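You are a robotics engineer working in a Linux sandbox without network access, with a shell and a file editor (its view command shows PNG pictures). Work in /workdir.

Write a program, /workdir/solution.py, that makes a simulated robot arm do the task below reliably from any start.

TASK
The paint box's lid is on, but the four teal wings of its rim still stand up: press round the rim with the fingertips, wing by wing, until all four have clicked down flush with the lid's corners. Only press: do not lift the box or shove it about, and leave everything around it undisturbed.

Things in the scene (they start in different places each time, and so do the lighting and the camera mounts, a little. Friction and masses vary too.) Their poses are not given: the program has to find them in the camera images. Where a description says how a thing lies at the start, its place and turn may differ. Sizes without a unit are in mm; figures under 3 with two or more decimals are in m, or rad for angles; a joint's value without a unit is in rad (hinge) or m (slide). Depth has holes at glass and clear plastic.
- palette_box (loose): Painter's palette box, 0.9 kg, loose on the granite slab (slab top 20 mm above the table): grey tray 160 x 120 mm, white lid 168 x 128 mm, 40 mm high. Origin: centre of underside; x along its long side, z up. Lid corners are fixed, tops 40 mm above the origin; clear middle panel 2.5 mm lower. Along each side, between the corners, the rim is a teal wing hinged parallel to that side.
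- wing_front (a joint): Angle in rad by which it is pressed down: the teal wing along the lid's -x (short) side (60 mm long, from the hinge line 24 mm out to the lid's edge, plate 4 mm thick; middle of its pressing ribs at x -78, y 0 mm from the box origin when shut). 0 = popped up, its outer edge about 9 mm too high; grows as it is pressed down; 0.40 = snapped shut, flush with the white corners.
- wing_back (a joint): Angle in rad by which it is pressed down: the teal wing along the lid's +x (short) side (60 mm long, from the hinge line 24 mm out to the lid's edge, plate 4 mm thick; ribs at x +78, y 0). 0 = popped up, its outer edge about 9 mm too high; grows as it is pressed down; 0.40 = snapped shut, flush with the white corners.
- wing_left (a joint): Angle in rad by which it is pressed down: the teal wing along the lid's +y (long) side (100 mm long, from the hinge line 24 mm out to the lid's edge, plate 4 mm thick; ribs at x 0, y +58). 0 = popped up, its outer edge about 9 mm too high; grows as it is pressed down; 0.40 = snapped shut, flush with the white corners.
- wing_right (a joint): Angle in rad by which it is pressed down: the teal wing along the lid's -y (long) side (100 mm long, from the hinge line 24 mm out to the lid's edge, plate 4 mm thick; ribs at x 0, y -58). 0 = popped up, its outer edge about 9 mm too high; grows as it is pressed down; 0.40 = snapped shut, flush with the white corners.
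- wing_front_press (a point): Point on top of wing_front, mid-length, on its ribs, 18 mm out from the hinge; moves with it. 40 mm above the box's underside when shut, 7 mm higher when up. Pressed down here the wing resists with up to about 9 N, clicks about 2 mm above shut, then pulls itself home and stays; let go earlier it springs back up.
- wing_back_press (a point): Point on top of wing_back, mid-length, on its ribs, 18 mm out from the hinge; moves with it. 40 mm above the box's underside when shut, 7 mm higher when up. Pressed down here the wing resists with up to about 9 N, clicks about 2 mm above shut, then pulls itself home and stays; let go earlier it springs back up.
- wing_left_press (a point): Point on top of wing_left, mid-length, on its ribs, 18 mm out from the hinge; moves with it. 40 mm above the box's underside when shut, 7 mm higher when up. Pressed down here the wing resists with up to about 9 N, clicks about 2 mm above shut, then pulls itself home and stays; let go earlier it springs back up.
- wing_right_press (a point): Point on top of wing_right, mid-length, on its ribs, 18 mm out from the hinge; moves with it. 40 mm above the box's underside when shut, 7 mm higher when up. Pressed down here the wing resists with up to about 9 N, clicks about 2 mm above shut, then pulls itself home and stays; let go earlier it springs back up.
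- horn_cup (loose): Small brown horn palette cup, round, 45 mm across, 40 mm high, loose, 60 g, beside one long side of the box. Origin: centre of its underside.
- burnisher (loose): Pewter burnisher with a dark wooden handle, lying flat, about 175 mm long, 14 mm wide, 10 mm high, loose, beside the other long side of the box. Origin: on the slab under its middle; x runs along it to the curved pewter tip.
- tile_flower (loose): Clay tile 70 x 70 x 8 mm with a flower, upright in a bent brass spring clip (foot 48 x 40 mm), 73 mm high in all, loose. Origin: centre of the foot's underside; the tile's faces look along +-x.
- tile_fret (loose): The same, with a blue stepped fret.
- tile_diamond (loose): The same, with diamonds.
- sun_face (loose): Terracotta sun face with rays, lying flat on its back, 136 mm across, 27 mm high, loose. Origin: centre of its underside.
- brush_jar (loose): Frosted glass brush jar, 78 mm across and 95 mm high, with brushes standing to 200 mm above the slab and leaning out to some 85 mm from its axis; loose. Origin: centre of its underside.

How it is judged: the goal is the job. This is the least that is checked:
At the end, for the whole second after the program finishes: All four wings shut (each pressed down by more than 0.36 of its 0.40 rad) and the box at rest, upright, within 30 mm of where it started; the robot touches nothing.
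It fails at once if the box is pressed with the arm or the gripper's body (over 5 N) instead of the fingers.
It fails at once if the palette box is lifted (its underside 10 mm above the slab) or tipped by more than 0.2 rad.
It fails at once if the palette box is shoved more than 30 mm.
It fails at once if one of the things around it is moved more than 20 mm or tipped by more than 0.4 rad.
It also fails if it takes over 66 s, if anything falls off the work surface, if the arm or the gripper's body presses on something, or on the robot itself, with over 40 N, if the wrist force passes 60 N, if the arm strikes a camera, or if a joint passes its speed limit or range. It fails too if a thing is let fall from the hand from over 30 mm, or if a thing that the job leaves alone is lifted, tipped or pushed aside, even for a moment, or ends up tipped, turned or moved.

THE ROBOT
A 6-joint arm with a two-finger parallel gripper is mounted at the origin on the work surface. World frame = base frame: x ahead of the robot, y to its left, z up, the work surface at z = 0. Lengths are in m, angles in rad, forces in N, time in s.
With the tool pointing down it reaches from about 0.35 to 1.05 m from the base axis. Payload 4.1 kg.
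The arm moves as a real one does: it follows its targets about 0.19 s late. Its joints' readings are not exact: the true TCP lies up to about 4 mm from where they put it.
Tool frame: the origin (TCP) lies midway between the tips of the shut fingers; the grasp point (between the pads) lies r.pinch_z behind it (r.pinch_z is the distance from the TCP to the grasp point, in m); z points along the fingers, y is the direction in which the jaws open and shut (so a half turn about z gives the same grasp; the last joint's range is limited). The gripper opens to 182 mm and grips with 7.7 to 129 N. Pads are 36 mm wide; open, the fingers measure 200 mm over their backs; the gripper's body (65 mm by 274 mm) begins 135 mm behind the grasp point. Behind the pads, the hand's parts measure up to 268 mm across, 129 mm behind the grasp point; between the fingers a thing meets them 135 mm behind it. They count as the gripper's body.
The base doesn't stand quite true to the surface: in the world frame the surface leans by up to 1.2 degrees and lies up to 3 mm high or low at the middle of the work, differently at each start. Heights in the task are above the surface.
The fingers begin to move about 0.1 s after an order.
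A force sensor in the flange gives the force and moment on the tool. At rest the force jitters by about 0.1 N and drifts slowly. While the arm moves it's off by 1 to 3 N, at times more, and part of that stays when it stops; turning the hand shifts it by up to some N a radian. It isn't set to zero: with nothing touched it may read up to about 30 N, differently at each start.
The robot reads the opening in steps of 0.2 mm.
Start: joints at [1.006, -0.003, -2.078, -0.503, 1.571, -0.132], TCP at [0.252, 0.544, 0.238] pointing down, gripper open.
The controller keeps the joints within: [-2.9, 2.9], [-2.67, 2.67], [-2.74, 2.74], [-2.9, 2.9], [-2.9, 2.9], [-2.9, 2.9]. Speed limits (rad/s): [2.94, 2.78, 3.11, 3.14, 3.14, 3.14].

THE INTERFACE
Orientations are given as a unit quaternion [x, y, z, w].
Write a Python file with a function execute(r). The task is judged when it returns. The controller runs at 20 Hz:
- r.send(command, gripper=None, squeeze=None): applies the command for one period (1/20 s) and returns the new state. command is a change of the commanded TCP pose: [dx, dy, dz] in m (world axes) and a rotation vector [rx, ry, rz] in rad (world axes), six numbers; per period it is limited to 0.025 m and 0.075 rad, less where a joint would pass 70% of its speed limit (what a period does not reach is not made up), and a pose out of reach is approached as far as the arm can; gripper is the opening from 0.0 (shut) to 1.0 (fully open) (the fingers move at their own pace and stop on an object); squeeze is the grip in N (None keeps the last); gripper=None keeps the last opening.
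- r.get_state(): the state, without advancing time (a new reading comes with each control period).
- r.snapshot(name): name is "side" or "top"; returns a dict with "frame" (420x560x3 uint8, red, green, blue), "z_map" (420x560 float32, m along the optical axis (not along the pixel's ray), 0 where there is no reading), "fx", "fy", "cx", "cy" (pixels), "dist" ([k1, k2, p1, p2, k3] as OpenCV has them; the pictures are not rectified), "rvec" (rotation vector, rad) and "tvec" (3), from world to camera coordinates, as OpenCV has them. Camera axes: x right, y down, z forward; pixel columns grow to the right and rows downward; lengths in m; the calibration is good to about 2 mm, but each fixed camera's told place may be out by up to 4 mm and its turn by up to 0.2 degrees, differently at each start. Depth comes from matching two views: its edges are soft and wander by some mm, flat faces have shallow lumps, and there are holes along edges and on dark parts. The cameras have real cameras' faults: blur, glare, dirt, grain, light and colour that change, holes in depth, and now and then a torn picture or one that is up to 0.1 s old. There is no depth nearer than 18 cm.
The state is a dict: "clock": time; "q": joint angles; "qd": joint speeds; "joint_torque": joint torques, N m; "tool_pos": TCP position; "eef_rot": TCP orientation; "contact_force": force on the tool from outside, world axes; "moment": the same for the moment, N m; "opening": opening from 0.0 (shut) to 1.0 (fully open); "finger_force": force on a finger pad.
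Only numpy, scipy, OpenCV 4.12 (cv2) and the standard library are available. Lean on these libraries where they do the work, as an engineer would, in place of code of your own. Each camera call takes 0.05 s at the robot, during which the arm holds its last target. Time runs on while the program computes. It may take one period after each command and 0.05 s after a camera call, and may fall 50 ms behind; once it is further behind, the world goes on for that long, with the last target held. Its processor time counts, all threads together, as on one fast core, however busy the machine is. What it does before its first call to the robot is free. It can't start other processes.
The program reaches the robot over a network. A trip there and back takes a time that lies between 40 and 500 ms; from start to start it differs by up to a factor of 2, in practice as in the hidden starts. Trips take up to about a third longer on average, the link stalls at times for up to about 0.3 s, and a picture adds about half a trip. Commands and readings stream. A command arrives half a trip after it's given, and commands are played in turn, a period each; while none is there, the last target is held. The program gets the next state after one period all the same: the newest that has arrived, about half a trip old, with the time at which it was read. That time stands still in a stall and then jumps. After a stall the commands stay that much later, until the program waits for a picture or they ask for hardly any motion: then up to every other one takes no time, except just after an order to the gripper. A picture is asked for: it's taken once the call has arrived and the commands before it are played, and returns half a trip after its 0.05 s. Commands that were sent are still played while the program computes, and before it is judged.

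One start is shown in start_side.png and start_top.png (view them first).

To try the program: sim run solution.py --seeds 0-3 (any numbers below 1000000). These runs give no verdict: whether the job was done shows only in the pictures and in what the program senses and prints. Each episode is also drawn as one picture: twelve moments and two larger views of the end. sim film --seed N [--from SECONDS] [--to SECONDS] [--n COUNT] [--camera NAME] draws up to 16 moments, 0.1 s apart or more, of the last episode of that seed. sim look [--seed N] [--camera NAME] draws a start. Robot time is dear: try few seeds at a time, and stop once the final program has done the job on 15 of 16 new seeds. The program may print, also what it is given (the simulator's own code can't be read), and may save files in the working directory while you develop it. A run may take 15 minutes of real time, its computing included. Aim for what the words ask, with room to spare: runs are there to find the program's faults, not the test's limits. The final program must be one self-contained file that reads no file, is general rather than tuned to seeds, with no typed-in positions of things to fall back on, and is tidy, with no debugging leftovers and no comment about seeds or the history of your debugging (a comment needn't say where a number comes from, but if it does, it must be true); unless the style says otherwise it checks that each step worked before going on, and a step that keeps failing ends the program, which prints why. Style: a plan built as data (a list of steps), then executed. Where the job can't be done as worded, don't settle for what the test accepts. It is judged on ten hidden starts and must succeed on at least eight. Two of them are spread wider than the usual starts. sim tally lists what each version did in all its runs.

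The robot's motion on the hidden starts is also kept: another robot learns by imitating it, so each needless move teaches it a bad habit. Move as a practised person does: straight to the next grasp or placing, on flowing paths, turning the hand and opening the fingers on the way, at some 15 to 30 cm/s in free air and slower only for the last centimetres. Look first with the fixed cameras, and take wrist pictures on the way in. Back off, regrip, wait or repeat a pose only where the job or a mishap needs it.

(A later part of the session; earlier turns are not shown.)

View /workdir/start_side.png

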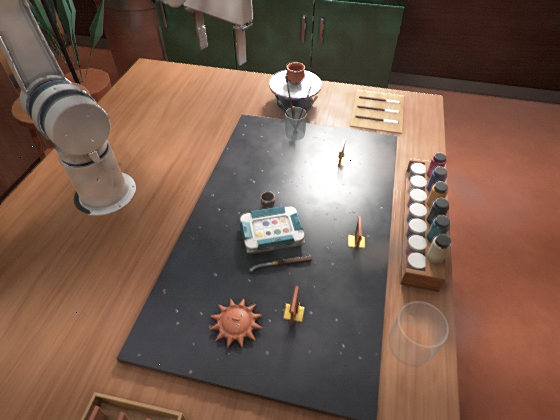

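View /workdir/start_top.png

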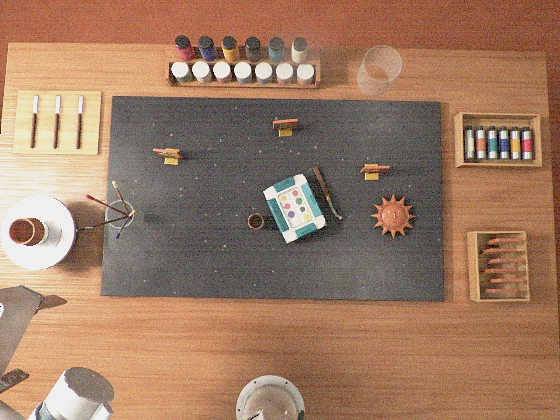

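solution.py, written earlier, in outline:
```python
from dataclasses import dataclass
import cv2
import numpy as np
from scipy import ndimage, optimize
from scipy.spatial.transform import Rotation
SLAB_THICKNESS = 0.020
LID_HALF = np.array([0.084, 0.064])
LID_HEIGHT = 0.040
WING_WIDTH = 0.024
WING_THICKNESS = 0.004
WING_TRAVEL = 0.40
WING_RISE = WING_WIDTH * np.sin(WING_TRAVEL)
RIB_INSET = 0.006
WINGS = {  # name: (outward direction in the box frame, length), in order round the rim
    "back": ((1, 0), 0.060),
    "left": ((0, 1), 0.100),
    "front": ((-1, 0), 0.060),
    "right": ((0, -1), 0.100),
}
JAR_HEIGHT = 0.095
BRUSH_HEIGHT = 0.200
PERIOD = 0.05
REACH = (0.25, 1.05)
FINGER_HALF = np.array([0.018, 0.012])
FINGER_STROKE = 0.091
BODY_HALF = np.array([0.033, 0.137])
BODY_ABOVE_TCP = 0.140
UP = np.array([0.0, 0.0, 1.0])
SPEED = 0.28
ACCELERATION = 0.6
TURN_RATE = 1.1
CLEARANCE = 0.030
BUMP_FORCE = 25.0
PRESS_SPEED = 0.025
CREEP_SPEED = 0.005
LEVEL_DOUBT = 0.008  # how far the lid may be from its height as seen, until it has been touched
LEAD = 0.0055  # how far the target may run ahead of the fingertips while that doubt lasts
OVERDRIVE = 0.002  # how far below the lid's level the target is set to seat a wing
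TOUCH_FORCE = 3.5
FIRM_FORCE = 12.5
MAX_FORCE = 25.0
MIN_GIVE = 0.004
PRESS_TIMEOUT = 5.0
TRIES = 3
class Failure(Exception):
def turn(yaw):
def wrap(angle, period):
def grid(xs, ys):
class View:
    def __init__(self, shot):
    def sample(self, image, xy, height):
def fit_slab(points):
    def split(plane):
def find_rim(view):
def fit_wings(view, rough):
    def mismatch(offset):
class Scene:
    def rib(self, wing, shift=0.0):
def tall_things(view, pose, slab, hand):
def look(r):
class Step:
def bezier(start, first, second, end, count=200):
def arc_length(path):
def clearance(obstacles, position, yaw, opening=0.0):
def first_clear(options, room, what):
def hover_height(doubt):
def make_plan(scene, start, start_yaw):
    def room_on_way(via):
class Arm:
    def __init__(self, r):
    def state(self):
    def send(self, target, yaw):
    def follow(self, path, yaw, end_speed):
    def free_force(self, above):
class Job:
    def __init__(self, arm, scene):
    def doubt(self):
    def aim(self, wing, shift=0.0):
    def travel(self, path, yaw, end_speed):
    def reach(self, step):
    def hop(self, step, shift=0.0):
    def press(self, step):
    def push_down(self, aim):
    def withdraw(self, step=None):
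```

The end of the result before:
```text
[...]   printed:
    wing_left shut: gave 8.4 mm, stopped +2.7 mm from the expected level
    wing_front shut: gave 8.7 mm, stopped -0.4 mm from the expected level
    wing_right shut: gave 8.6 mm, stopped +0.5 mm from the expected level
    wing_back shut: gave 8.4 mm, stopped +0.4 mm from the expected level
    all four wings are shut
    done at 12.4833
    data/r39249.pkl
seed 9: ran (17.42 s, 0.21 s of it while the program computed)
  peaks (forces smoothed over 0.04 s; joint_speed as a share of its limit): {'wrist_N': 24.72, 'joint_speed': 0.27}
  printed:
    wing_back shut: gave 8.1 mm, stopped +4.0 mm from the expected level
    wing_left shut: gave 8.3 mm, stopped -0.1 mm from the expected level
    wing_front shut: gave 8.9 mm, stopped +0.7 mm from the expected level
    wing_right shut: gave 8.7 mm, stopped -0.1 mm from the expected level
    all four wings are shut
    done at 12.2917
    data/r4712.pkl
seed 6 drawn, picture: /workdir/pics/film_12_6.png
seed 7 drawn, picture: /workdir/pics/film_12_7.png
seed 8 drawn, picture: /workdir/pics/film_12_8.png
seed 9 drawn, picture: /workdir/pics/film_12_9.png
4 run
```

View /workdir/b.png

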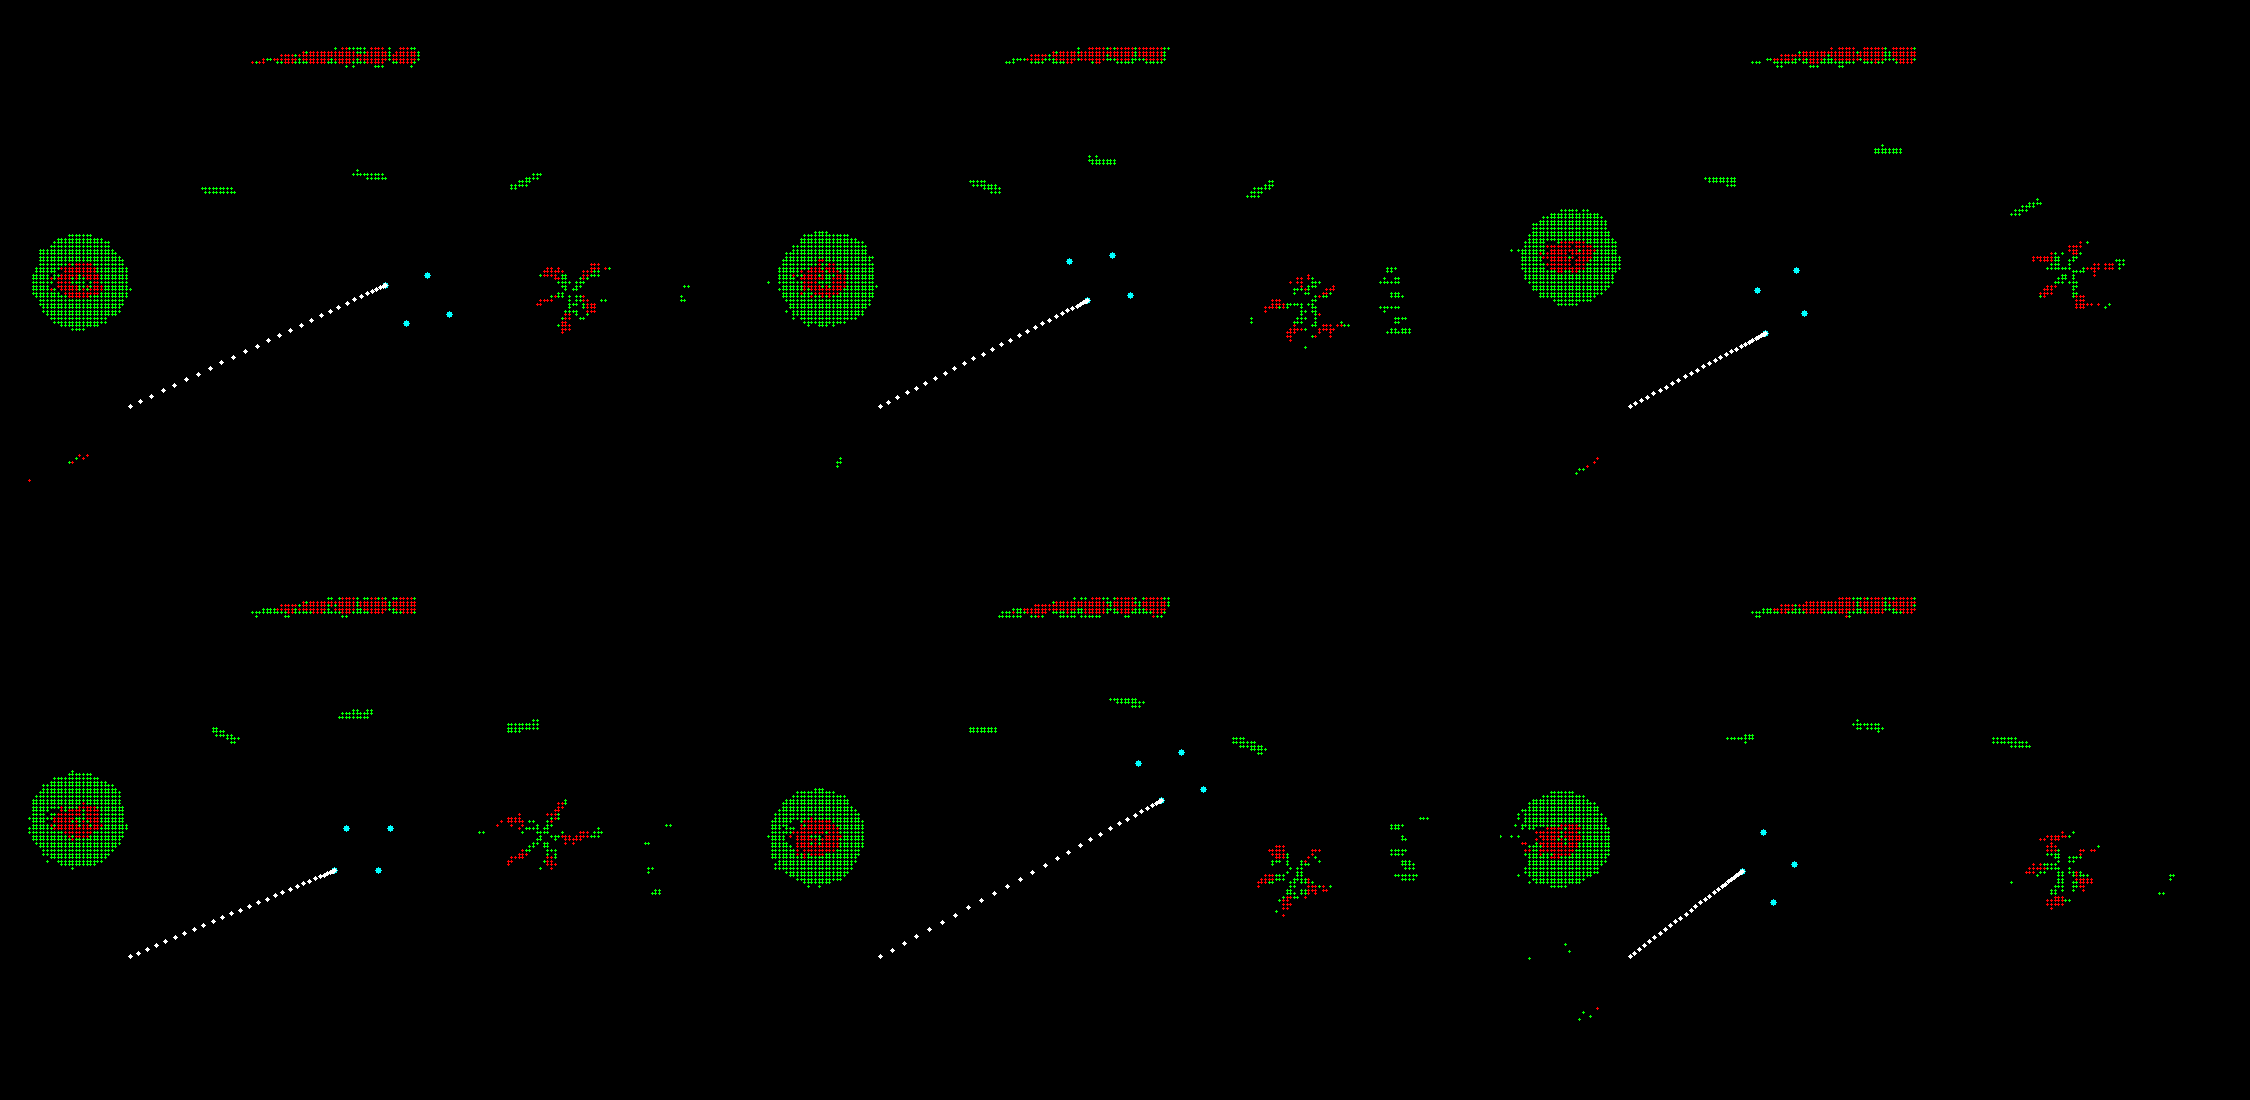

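```bash
cd /workdir; cat > chk.py <<'E'
from solution import *
import pickle,glob,sys
np.set_printoptions(precision=1,suppress=True,linewidth=150)
rows=[]
for f in sys.argv[1:]:
    s0,log,shots,end=pickle.load(open(f,'rb'))
    v=View(shots[0]);p,q=fit_wings(v,find_rim(v));e=View(end[0]);p2,_=fit_wings(e,p)
    def wh(v):
        o=[]
        for w,l in WINGS.values():
            a=grid(np.linspace(-.012,-.006,4),np.linspace(-l/2+.008,l/2-.008,15));w=np.array(w)
            xy=(w@np.abs(w)*0+np.abs(w)@LID_HALF+a[...,:1])*w+a[...,1:]*[-w[1],w[0]]
            o.append(np.median(v.sample(v.height,xy@turn(p[2]).T+p[:2],.042))*1e3)
        return np.array(o)
    print(f,'centre',p[:2]*1e3,'moved mm,mrad',(p2-p)*1e3,'wing h',wh(v),wh(e),'q6',min(s['q'][5] for s in log),max(s['q'][5] for s in log))
    row=[]
    for sh in(shots[0],end[0],shots[1],end[1]):
        vv=View(sh);c=cv2.projectPoints(np.array([[*p[:2],.06]]),vv.rvec,vv.tvec,vv.lens,vv.dist)[0].ravel()
        row.append(cv2.resize(cv2.getRectSubPix(sh['frame'],(100,100),tuple(map(float,c))),None,fx=4.5,fy=4.5,interpolation=cv2.INTER_CUBIC))
    rows.append(np.hstack(row))
cv2.imwrite('a.png',np.vstack(rows)[...,::-1])
E
python3 chk.py data/r*.pkl
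python3 - <<'E'
import pickle,numpy as np
np.set_printoptions(precision=1,suppress=True,linewidth=150)
s0,log,_,_=pickle.load(open('/workdir/data/r39249.pkl','rb'))
c=s0['tool_pos'].copy();pr=s0
for i,s in enumerate(log[:160]):
    c=c+s['c'][:3]
    if i>35 or i%4==0:print('%.2f'%s['clock'],c*1e3,s['tool_pos']*1e3,'%.0f'%(np.linalg.norm(s['tool_pos']-pr['tool_pos'])/(s['clock']-pr['clock']+1e-9)*1e3),s['contact_force']-log[40]['contact_force'])
    pr=s
E
```

View /workdir/a.png

```text
data/r10000.pkl centre [553.2 209.4] moved mm,mrad [6.2 3.  1.3] wing h [44.3 46.1 46.8 43. ] [37.9 23.2 37.4 39.8] q6 -2.018644506499217 -0.1314980340245997
data/r26666.pkl centre [493.5  24.5] moved mm,mrad [ 7.4 -1.9 25. ] wing h [45.7 46.  46.4 46. ] [29.8 35.1 41.1 40. ] q6 -0.13150077117415748 0.6428399096098986
data/r39249.pkl centre [517.7  80.7] moved mm,mrad [ 4.6 -0.3 -8.1] wing h [45.3 45.9 46.1 47.4] [39.6 37.7 36.6 41.2] q6 -0.5483787813139761 -0.13149802259772578
data/r4712.pkl centre [574.6 -96.7] moved mm,mrad [ 5.3 -4.2  2.2] wing h [46.1 47.6 44.4 45.8] [36.1 36.8 37.9 40.3] q6 -2.2201108951262905 -0.13149806646520606
0.68 [252.6 542.8 237.8] [251.9 544.  237.8] 0 [ 2.4 -4.1 -0.4]
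0.88 [261.  528.4 237.6] [251.9 544.  237.8] 0 [ 2.3 -3.8 -0.6]
1.08 [281.3 493.4 235.8] [254.7 541.9 241.6] 60 [ 1.6 -1.7  0.2]
1.28 [308.7 446.2 231.1] [269.  515.1 238.7] 197 [ 3.7 -2.3  0.2]
1.48 [336.  399.  223.9] [292.9 474.8 235.8] 254 [ 0.9 -4.1 -0.3]
1.68 [363.2 352.2 214.2] [320.1 428.4 230.4] 273 [ 0.6 -1.7  0.2]
1.88 [390.1 305.8 202.1] [346.2 383.5 222.7] 274 [ 1.7 -0.5 -0.2]
2.08 [416.6 260.1 187. ] [374.5 335.  211.8] 275 [ 0.9 -1.  -2. ]
2.20 [442.5 215.4 168. ] [390.2 308.  204.5] 0 [ 1.8 -2.1 -0.6]
2.48 [467.1 173.1 143.1] [424.8 248.8 187.3] 257 [ 2.3 -3.8 -1.4]
2.53 [472.8 163.3 135.4] [427.6 242.5 184.3] 129 [ 1.8 -3.  -0.9]
2.58 [478.1 154.1 127. ] [429.1 239.9 182.8] 67 [ 0.4 -1.9 -1.3]
2.63 [482.4 146.6 118.7] [430.9 237.8 181.8] 59 [ 0.4 -0.9 -1.7]
2.67 [485.9 140.7 110.6] [433.6 234.7 180.5] 103 [0. 0. 0.]
2.73 [488.4 136.4 102.9] [438.  228.5 177.6] 162 [-1.   0.8  0.1]
2.78 [490.  133.5  95.9] [443.9 218.7 172.4] 217 [ 0.3 -0.9 -0.7]
2.83 [490.9 131.9  89.9] [449.5 208.9 167.1] 249 [ 1.4 -2.5  0.2]
2.88 [491.4 131.2  85.1] [455.4 198.7 161.2] 264 [ 0.3 -1.2 -0.2]
2.93 [491.5 130.9  81.7] [461.4 188.4 154.8] 271 [ 0.7 -2.5 -1.1]
2.98 [491.6 130.9  79.7] [466.4 179.9 149.1] 272 [ 0.  -1.2 -0.1]
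3.02 [491.6 130.9  78.5] [471.3 171.7 143.1] 271 [-1.4 -2.8  1.3]
3.08 [491.6 130.9  77.2] [478.2 159.7 132.6] 261 [ 0.3 -4.8  0.2]
3.12 [491.6 130.9  76. ] [481.7 153.1 125.7] 243 [-0.1 -2.7 -0.3]
3.17 [491.6 130.9  74.7] [485.2 146.5 117.5] 223 [ 0.8 -0.8 -0.2]
3.23 [491.6 130.9  73.5] [488.1 140.5 108.3] 195 [ 1.2 -1.5 -1.8]
3.27 [491.6 130.9  72.2] [489.5 137.4 102.1] 168 [ 1.3 -1.1 -1.4]
3.33 [491.6 130.9  71. ] [490.5 134.7  95.6] 143 [ 1.3 -1.  -0.8]
3.38 [491.6 130.9  69.7] [490.9 133.   90.1] 114 [ 0.  -1.  -1.6]
3.42 [491.6 130.9  68.5] [491.1 132.2  86.6] 88 [-0.1 -0.6 -0.5]
3.48 [491.6 130.9  67.2] [491.3 131.7  83.1] 61 [-0.2 -1.1 -0.9]
3.52 [491.6 130.9  66. ] [491.6 131.5  81.5] 40 [ 0.5 -1.  -1. ]
3.58 [491.6 130.9  65.4] [492.  131.5  79.8] 29 [ 0.1 -1.  -0.5]
3.62 [491.6 130.9  65.4] [492.3 131.6  78.8] 24 [ 0.3 -0.6 -0.4]
3.67 [491.6 130.9  65.4] [492.5 131.6  77.4] 25 [ 1.2 -0.2 -0.3]
3.73 [491.6 130.9  65.4] [492.5 131.6  76.1] 27 [ 0.8 -0.5  0.4]
3.78 [491.6 130.9  65.4] [492.4 131.6  74.4] 29 [ 1.  -0.6  0.2]
3.83 [491.6 130.9  65.4] [492.3 131.6  72.9] 30 [ 1.1 -0.8 -0.2]
3.88 [491.6 130.9  65.4] [492.2 131.5  71.4] 30 [ 0.4 -1.2  0.5]
3.92 [491.6 130.9  65.4] [492.4 131.6  70.5] 23 [-0.8  2.7  5.4]
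3.98 [491.6 130.9  65. ] [492.6 131.7  69.3] 23 [-1.7  2.9  7.4]
4.03 [491.6 130.9  63.8] [492.6 131.7  68.3] 20 [-1.1  1.5  6.9]
4.08 [491.6 130.9  62.8] [492.6 131.7  67.5] 15 [-1.   1.9  5.7]
4.12 [491.6 130.9  62. ] [492.5 131.6  67.1] 9 [-0.5  1.6  5.1]
4.17 [491.6 130.9  61.6] [492.5 131.6  66.9] 5 [-0.8  1.5  4.6]
4.22 [491.6 130.9  61.4] [492.5 131.6  66.8] 2 [-1.1  1.8  5.2]
4.28 [491.6 130.9  61.3] [492.6 131.6  66.6] 3 [-1.   1.4  5. ]
4.33 [491.6 130.9  61.1] [492.7 131.6  66.2] 8 [-0.8  1.3  4.3]
4.38 [491.6 130.9  60.7] [492.6 131.6  65.5] 14 [-0.5  2.   3.3]
4.42 [491.6 130.9  60.1] [492.5 131.6  64.7] 20 [0.8 0.7 1.1]
4.48 [491.6 130.9  60.1] [491.9 131.5  63.3] 25 [ 0.6 -1.3 -0.8]
4.53 [491.6 130.9  60.1] [491.5 131.5  62.5] 19 [-0.2 -0.8  3.9]
4.58 [491.6 130.9  60.1] [491.7 131.5  62.2] 6 [-1.8 -0.1  6.8]
4.62 [491.6 130.9  60.1] [491.9 131.5  62.2] 6 [-2.6 -0.6  8.5]
4.67 [491.6 130.9  59.8] [492.2 131.6  62.2] 5 [-2.9 -0.2  9.8]
4.72 [491.6 130.9  59.6] [492.5 131.6  62.1] 6 [-3.6 -0.1 11.8]
4.78 [491.5 130.9  60.3] [492.8 131.6  62.1] 6 [-3.6 -0.2 14.4]
4.83 [491.5 130.7  62.5] [493.  131.6  62.1] 4 [-3.6 -0.1 15.7]
4.88 [491.1 130.1  66.1] [493.1 131.6  62.1] 2 [-3.6 -0.6 16. ]
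4.92 [490.2 128.2  70.8] [493.2 131.7  62. ] 3 [-3.8 -0.1 16.6]
4.98 [488.3 124.6  75.9] [493.3 131.7  62. ] 1 [-4.  -0.5 18.1]
5.03 [485.3 118.9  80.8] [493.3 131.7  62. ] 0 [-4.1 -0.1 17.9]
5.08 [481.3 111.2  84.8] [493.3 131.6  62.2] 3 [-1.8  2.7  7. ]
5.13 [476.5 101.9  87.9] [492.2 130.8  62.6] 28 [ 0.3  0.1 -1.9]
5.18 [470.8  90.9  89.8] [490.6 129.5  64.3] 54 [ 0.3  0.1 -2.7]
5.22 [465.2  80.1  90.3] [489.4 127.6  67.2] 88 [ 1.3  0.4 -1.7]
5.28 [460.2  70.6  89.8] [488.  123.8  73. ] 121 [ 0.8  1.5 -2.5]
5.33 [456.   62.4  88.6] [486.6 120.   77.2] 142 [ 0.4  0.9 -0.8]
5.38 [452.4  55.6  86.7] [483.5 112.5  82.5] 166 [-0.2 -0.7 -1.1]
5.43 [449.7  50.4  84.4] [479.7 104.3  86.1] 194 [ 0.8 -0.2  0.2]
5.47 [447.8  46.8  81.7] [475.9  96.6  88.3] 212 [ 1.2 -0.3 -1. ]
5.53 [446.9  45.   79. ] [470.4  85.4  90. ] 217 [-0.2 -1.5 -1.3]
5.58 [446.7  44.6  77. ] [465.5  76.1  90.3] 209 [ 0.2 -1.9  0.1]
5.63 [446.7  44.6  75.8] [460.2  67.8  89. ] 199 [ 0.4 -1.6  1.9]
5.68 [446.7  44.6  74.5] [454.9  60.6  86.5] 185 [-0.7 -1.4 -2.3]
5.72 [446.7  44.6  73.3] [451.9  55.7  84.6] 145 [-0.3 -1.3 -1.1]
5.78 [446.7  44.6  72. ] [449.6  50.6  82.7] 102 [ 0.7 -1.2 -0.6]
5.83 [446.7  44.6  70.8] [448.8  48.2  81.8] 65 [ 0.6 -0.6 -0.2]
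5.88 [446.7  44.6  69.5] [448.3  46.4  80.4] 46 [-0.6 -0.7 -0.2]
5.92 [446.7  44.6  68.3] [448.1  45.7  79. ] 37 [-0.1 -1.1  0.4]
5.98 [446.7  44.6  67. ] [447.8  45.2  76.8] 34 [ 0.8 -1.2 -0.5]
6.03 [446.7  44.6  65.8] [447.6  45.2  75.4] 33 [ 0.4 -1.3 -0.6]
6.08 [446.7  44.6  64.5] [447.5  45.2  73.6] 31 [ 0.2 -1.1 -0.6]
6.13 [446.7  44.6  63.3] [447.3  45.2  72.2] 29 [ 1.2 -1.2 -0.4]
6.18 [446.7  44.6  62. ] [447.4  45.2  71. ] 25 [-3.3 -1.4  7.9]
6.22 [446.7  44.6  60.8] [447.5  45.2  70.2] 22 [-1.7 -1.5  5.7]
6.28 [446.7  44.6  60.7] [447.7  45.1  69. ] 22 [-2.5 -1.9  7.7]
6.33 [446.7  44.6  60.7] [447.9  45.1  67.6] 23 [-1.5 -0.1  7.8]
6.38 [446.7  44.6  60.7] [447.9  45.1  66.4] 25 [-1.4 -0.9  5.6]
6.43 [446.7  44.6  60.7] [447.6  45.1  65. ] 29 [-0.6 -2.   2.3]
6.47 [446.7  44.6  60.7] [447.3  45.2  63.7] 32 [ 1.1 -1.1  0.2]
6.53 [446.7  44.6  60.7] [447.   45.2  62.4] 22 [ 0.  -2.1  6.7]
6.58 [446.7  44.6  60.7] [447.5  45.2  62.3] 13 [-2.9 -1.2 16. ]
6.63 [446.7  44.6  60.7] [447.9  45.1  62.3] 7 [-4.  -1.7 15.3]
6.67 [446.7  44.6  61.4] [448.1  45.1  62.3] 3 [-3.8 -1.3 14.3]
6.73 [446.9  44.6  63.6] [448.1  45.1  62.3] 1 [-3.7 -1.5 13.1]
6.78 [447.7  44.5  67.2] [448.2  45.1  62.3] 1 [-3.5 -1.5 12.6]
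6.83 [449.7  44.1  71.9] [448.2  45.1  62.3] 0 [-3.3 -1.2 12.5]
6.88 [453.8  43.3  76.9] [448.2  45.1  62.3] 0 [-3.3 -1.7 12.4]
6.92 [460.2  42.1  81.7] [448.2  45.1  62.3] 0 [-3.5 -1.5 12.6]
6.97 [468.7  40.5  85.5] [448.2  45.1  62.4] 2 [-1.8 -1.2  6.7]
7.03 [479.2  38.5  88.3] [446.6  45.2  62.5] 26 [3.7 0.5 3.1]
7.08 [491.3  36.2  89.9] [444.   45.4  62.7] 53 [ 0.1 -0.1 -2.3]
7.13 [503.3  33.9  90.1] [443.2  45.2  64.6] 40 [-1.6 -0.3 -1.7]
7.17 [513.8  31.9  89.4] [445.6  44.6  67.7] 97 [-1.8 -0.6 -0.8]
7.22 [522.8  30.2  87.9] [451.5  43.5  72.5] 153 [-2.1  0.2 -1.6]
7.28 [530.2  28.8  85.8] [461.5  41.7  78.4] 202 [-0.4  0.  -2.4]
7.33 [536.   27.7  83.4] [472.4  39.9  83.4] 241 [-0.1 -1.  -0.9]
7.38 [539.9  27.   80.6] [483.9  37.8  86.9] 245 [-0.6 -0.3 -1.1]
7.42 [541.9  26.6  77.8] [493.4  36.1  88.4] 233 [-0.6 -0.3  0.3]
7.47 [542.2  26.5  75.9] [503.9  34.1  88.5] 213 [-0.1  0.3  2.3]
7.53 [542.2  26.5  74.7] [514.4  32.   87.1] 187 [ 1.3 -0.9  1.9]
7.58 [542.2  26.5  73.4] [520.4  30.8  85.2] 153 [1.5 0.5 0.6]
7.63 [542.2  26.5  72.2] [526.2  29.5  81.3] 121 [ 1.1  0.2 -1. ]
7.68 [542.2  26.5  70.9] [529.4  28.7  77.9] 96 [ 0.2 -1.3 -1.1]
7.72 [542.2  26.5  69.7] [532.   28.2  75.8] 80 [ 0.3  0.3 -1.3]
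7.78 [542.2  26.5  68.4] [534.5  27.8  74.1] 61 [ 0.6  0.  -0.9]
7.83 [542.2  26.5  67.2] [536.5  27.5  73.1] 44 [ 0.8 -0.   0.2]
7.88 [542.2  26.5  65.9] [538.2  27.3  72.5] 33 [ 0.7 -0.7 -0.8]
7.93 [542.2  26.5  64.7] [539.4  27.2  72. ] 26 [ 0.3 -0.9 -0.3]
7.97 [542.2  26.5  63.4] [540.2  27.1  71.5] 22 [ 0.  -0.7  0.4]
8.03 [542.2  26.5  62.2] [541.1  27.   70.7] 21 [-1.7 -1.1  4.7]
8.08 [542.2  26.5  60.9] [541.7  26.9  69.8] 21 [-2.1 -2.6  6.4]
8.12 [542.2  26.5  59.7] [542.2  26.8  69.1] 22 [-2.3 -2.3  6.3]
8.18 [542.2  26.5  59.6] [542.7  26.7  68.1] 22 [-1.9 -3.   6.8]
8.23 [542.2  26.5  59.6] [543.2  26.6  67. ] 22 [-1.6 -2.4  6.3]
8.27 [542.2  26.5  59.6] [543.5  26.6  66.3] 22 [-0.9 -2.3  4.8]
8.32 [542.2  26.5  59.6] [543.9  26.5  65. ] 22 [-0.3 -2.3  2.4]
8.37 [542.2  26.5  59.6] [544.1  26.5  64.1] 23 [ 0.2 -1.4  0.2]
8.43 [542.2  26.5  59.6] [544.1  26.6  62.8] 23 [ 0.3 -0.1 -0.7]
8.48 [542.2  26.5  59.6] [544.3  26.6  62. ] 13 [-3.1  0.   8.8]
8.53 [542.2  26.5  59.6] [544.6  26.5  62.1] 9 [-4.2  0.5 10.3]
8.57 [542.2  26.5  59.3] [544.8  26.5  62.1] 3 [-3.2 -0.3  8.8]
8.63 [542.2  26.5  59.1] [544.8  26.5  62.1] 1 [-2.7 -0.1  8.1]
```

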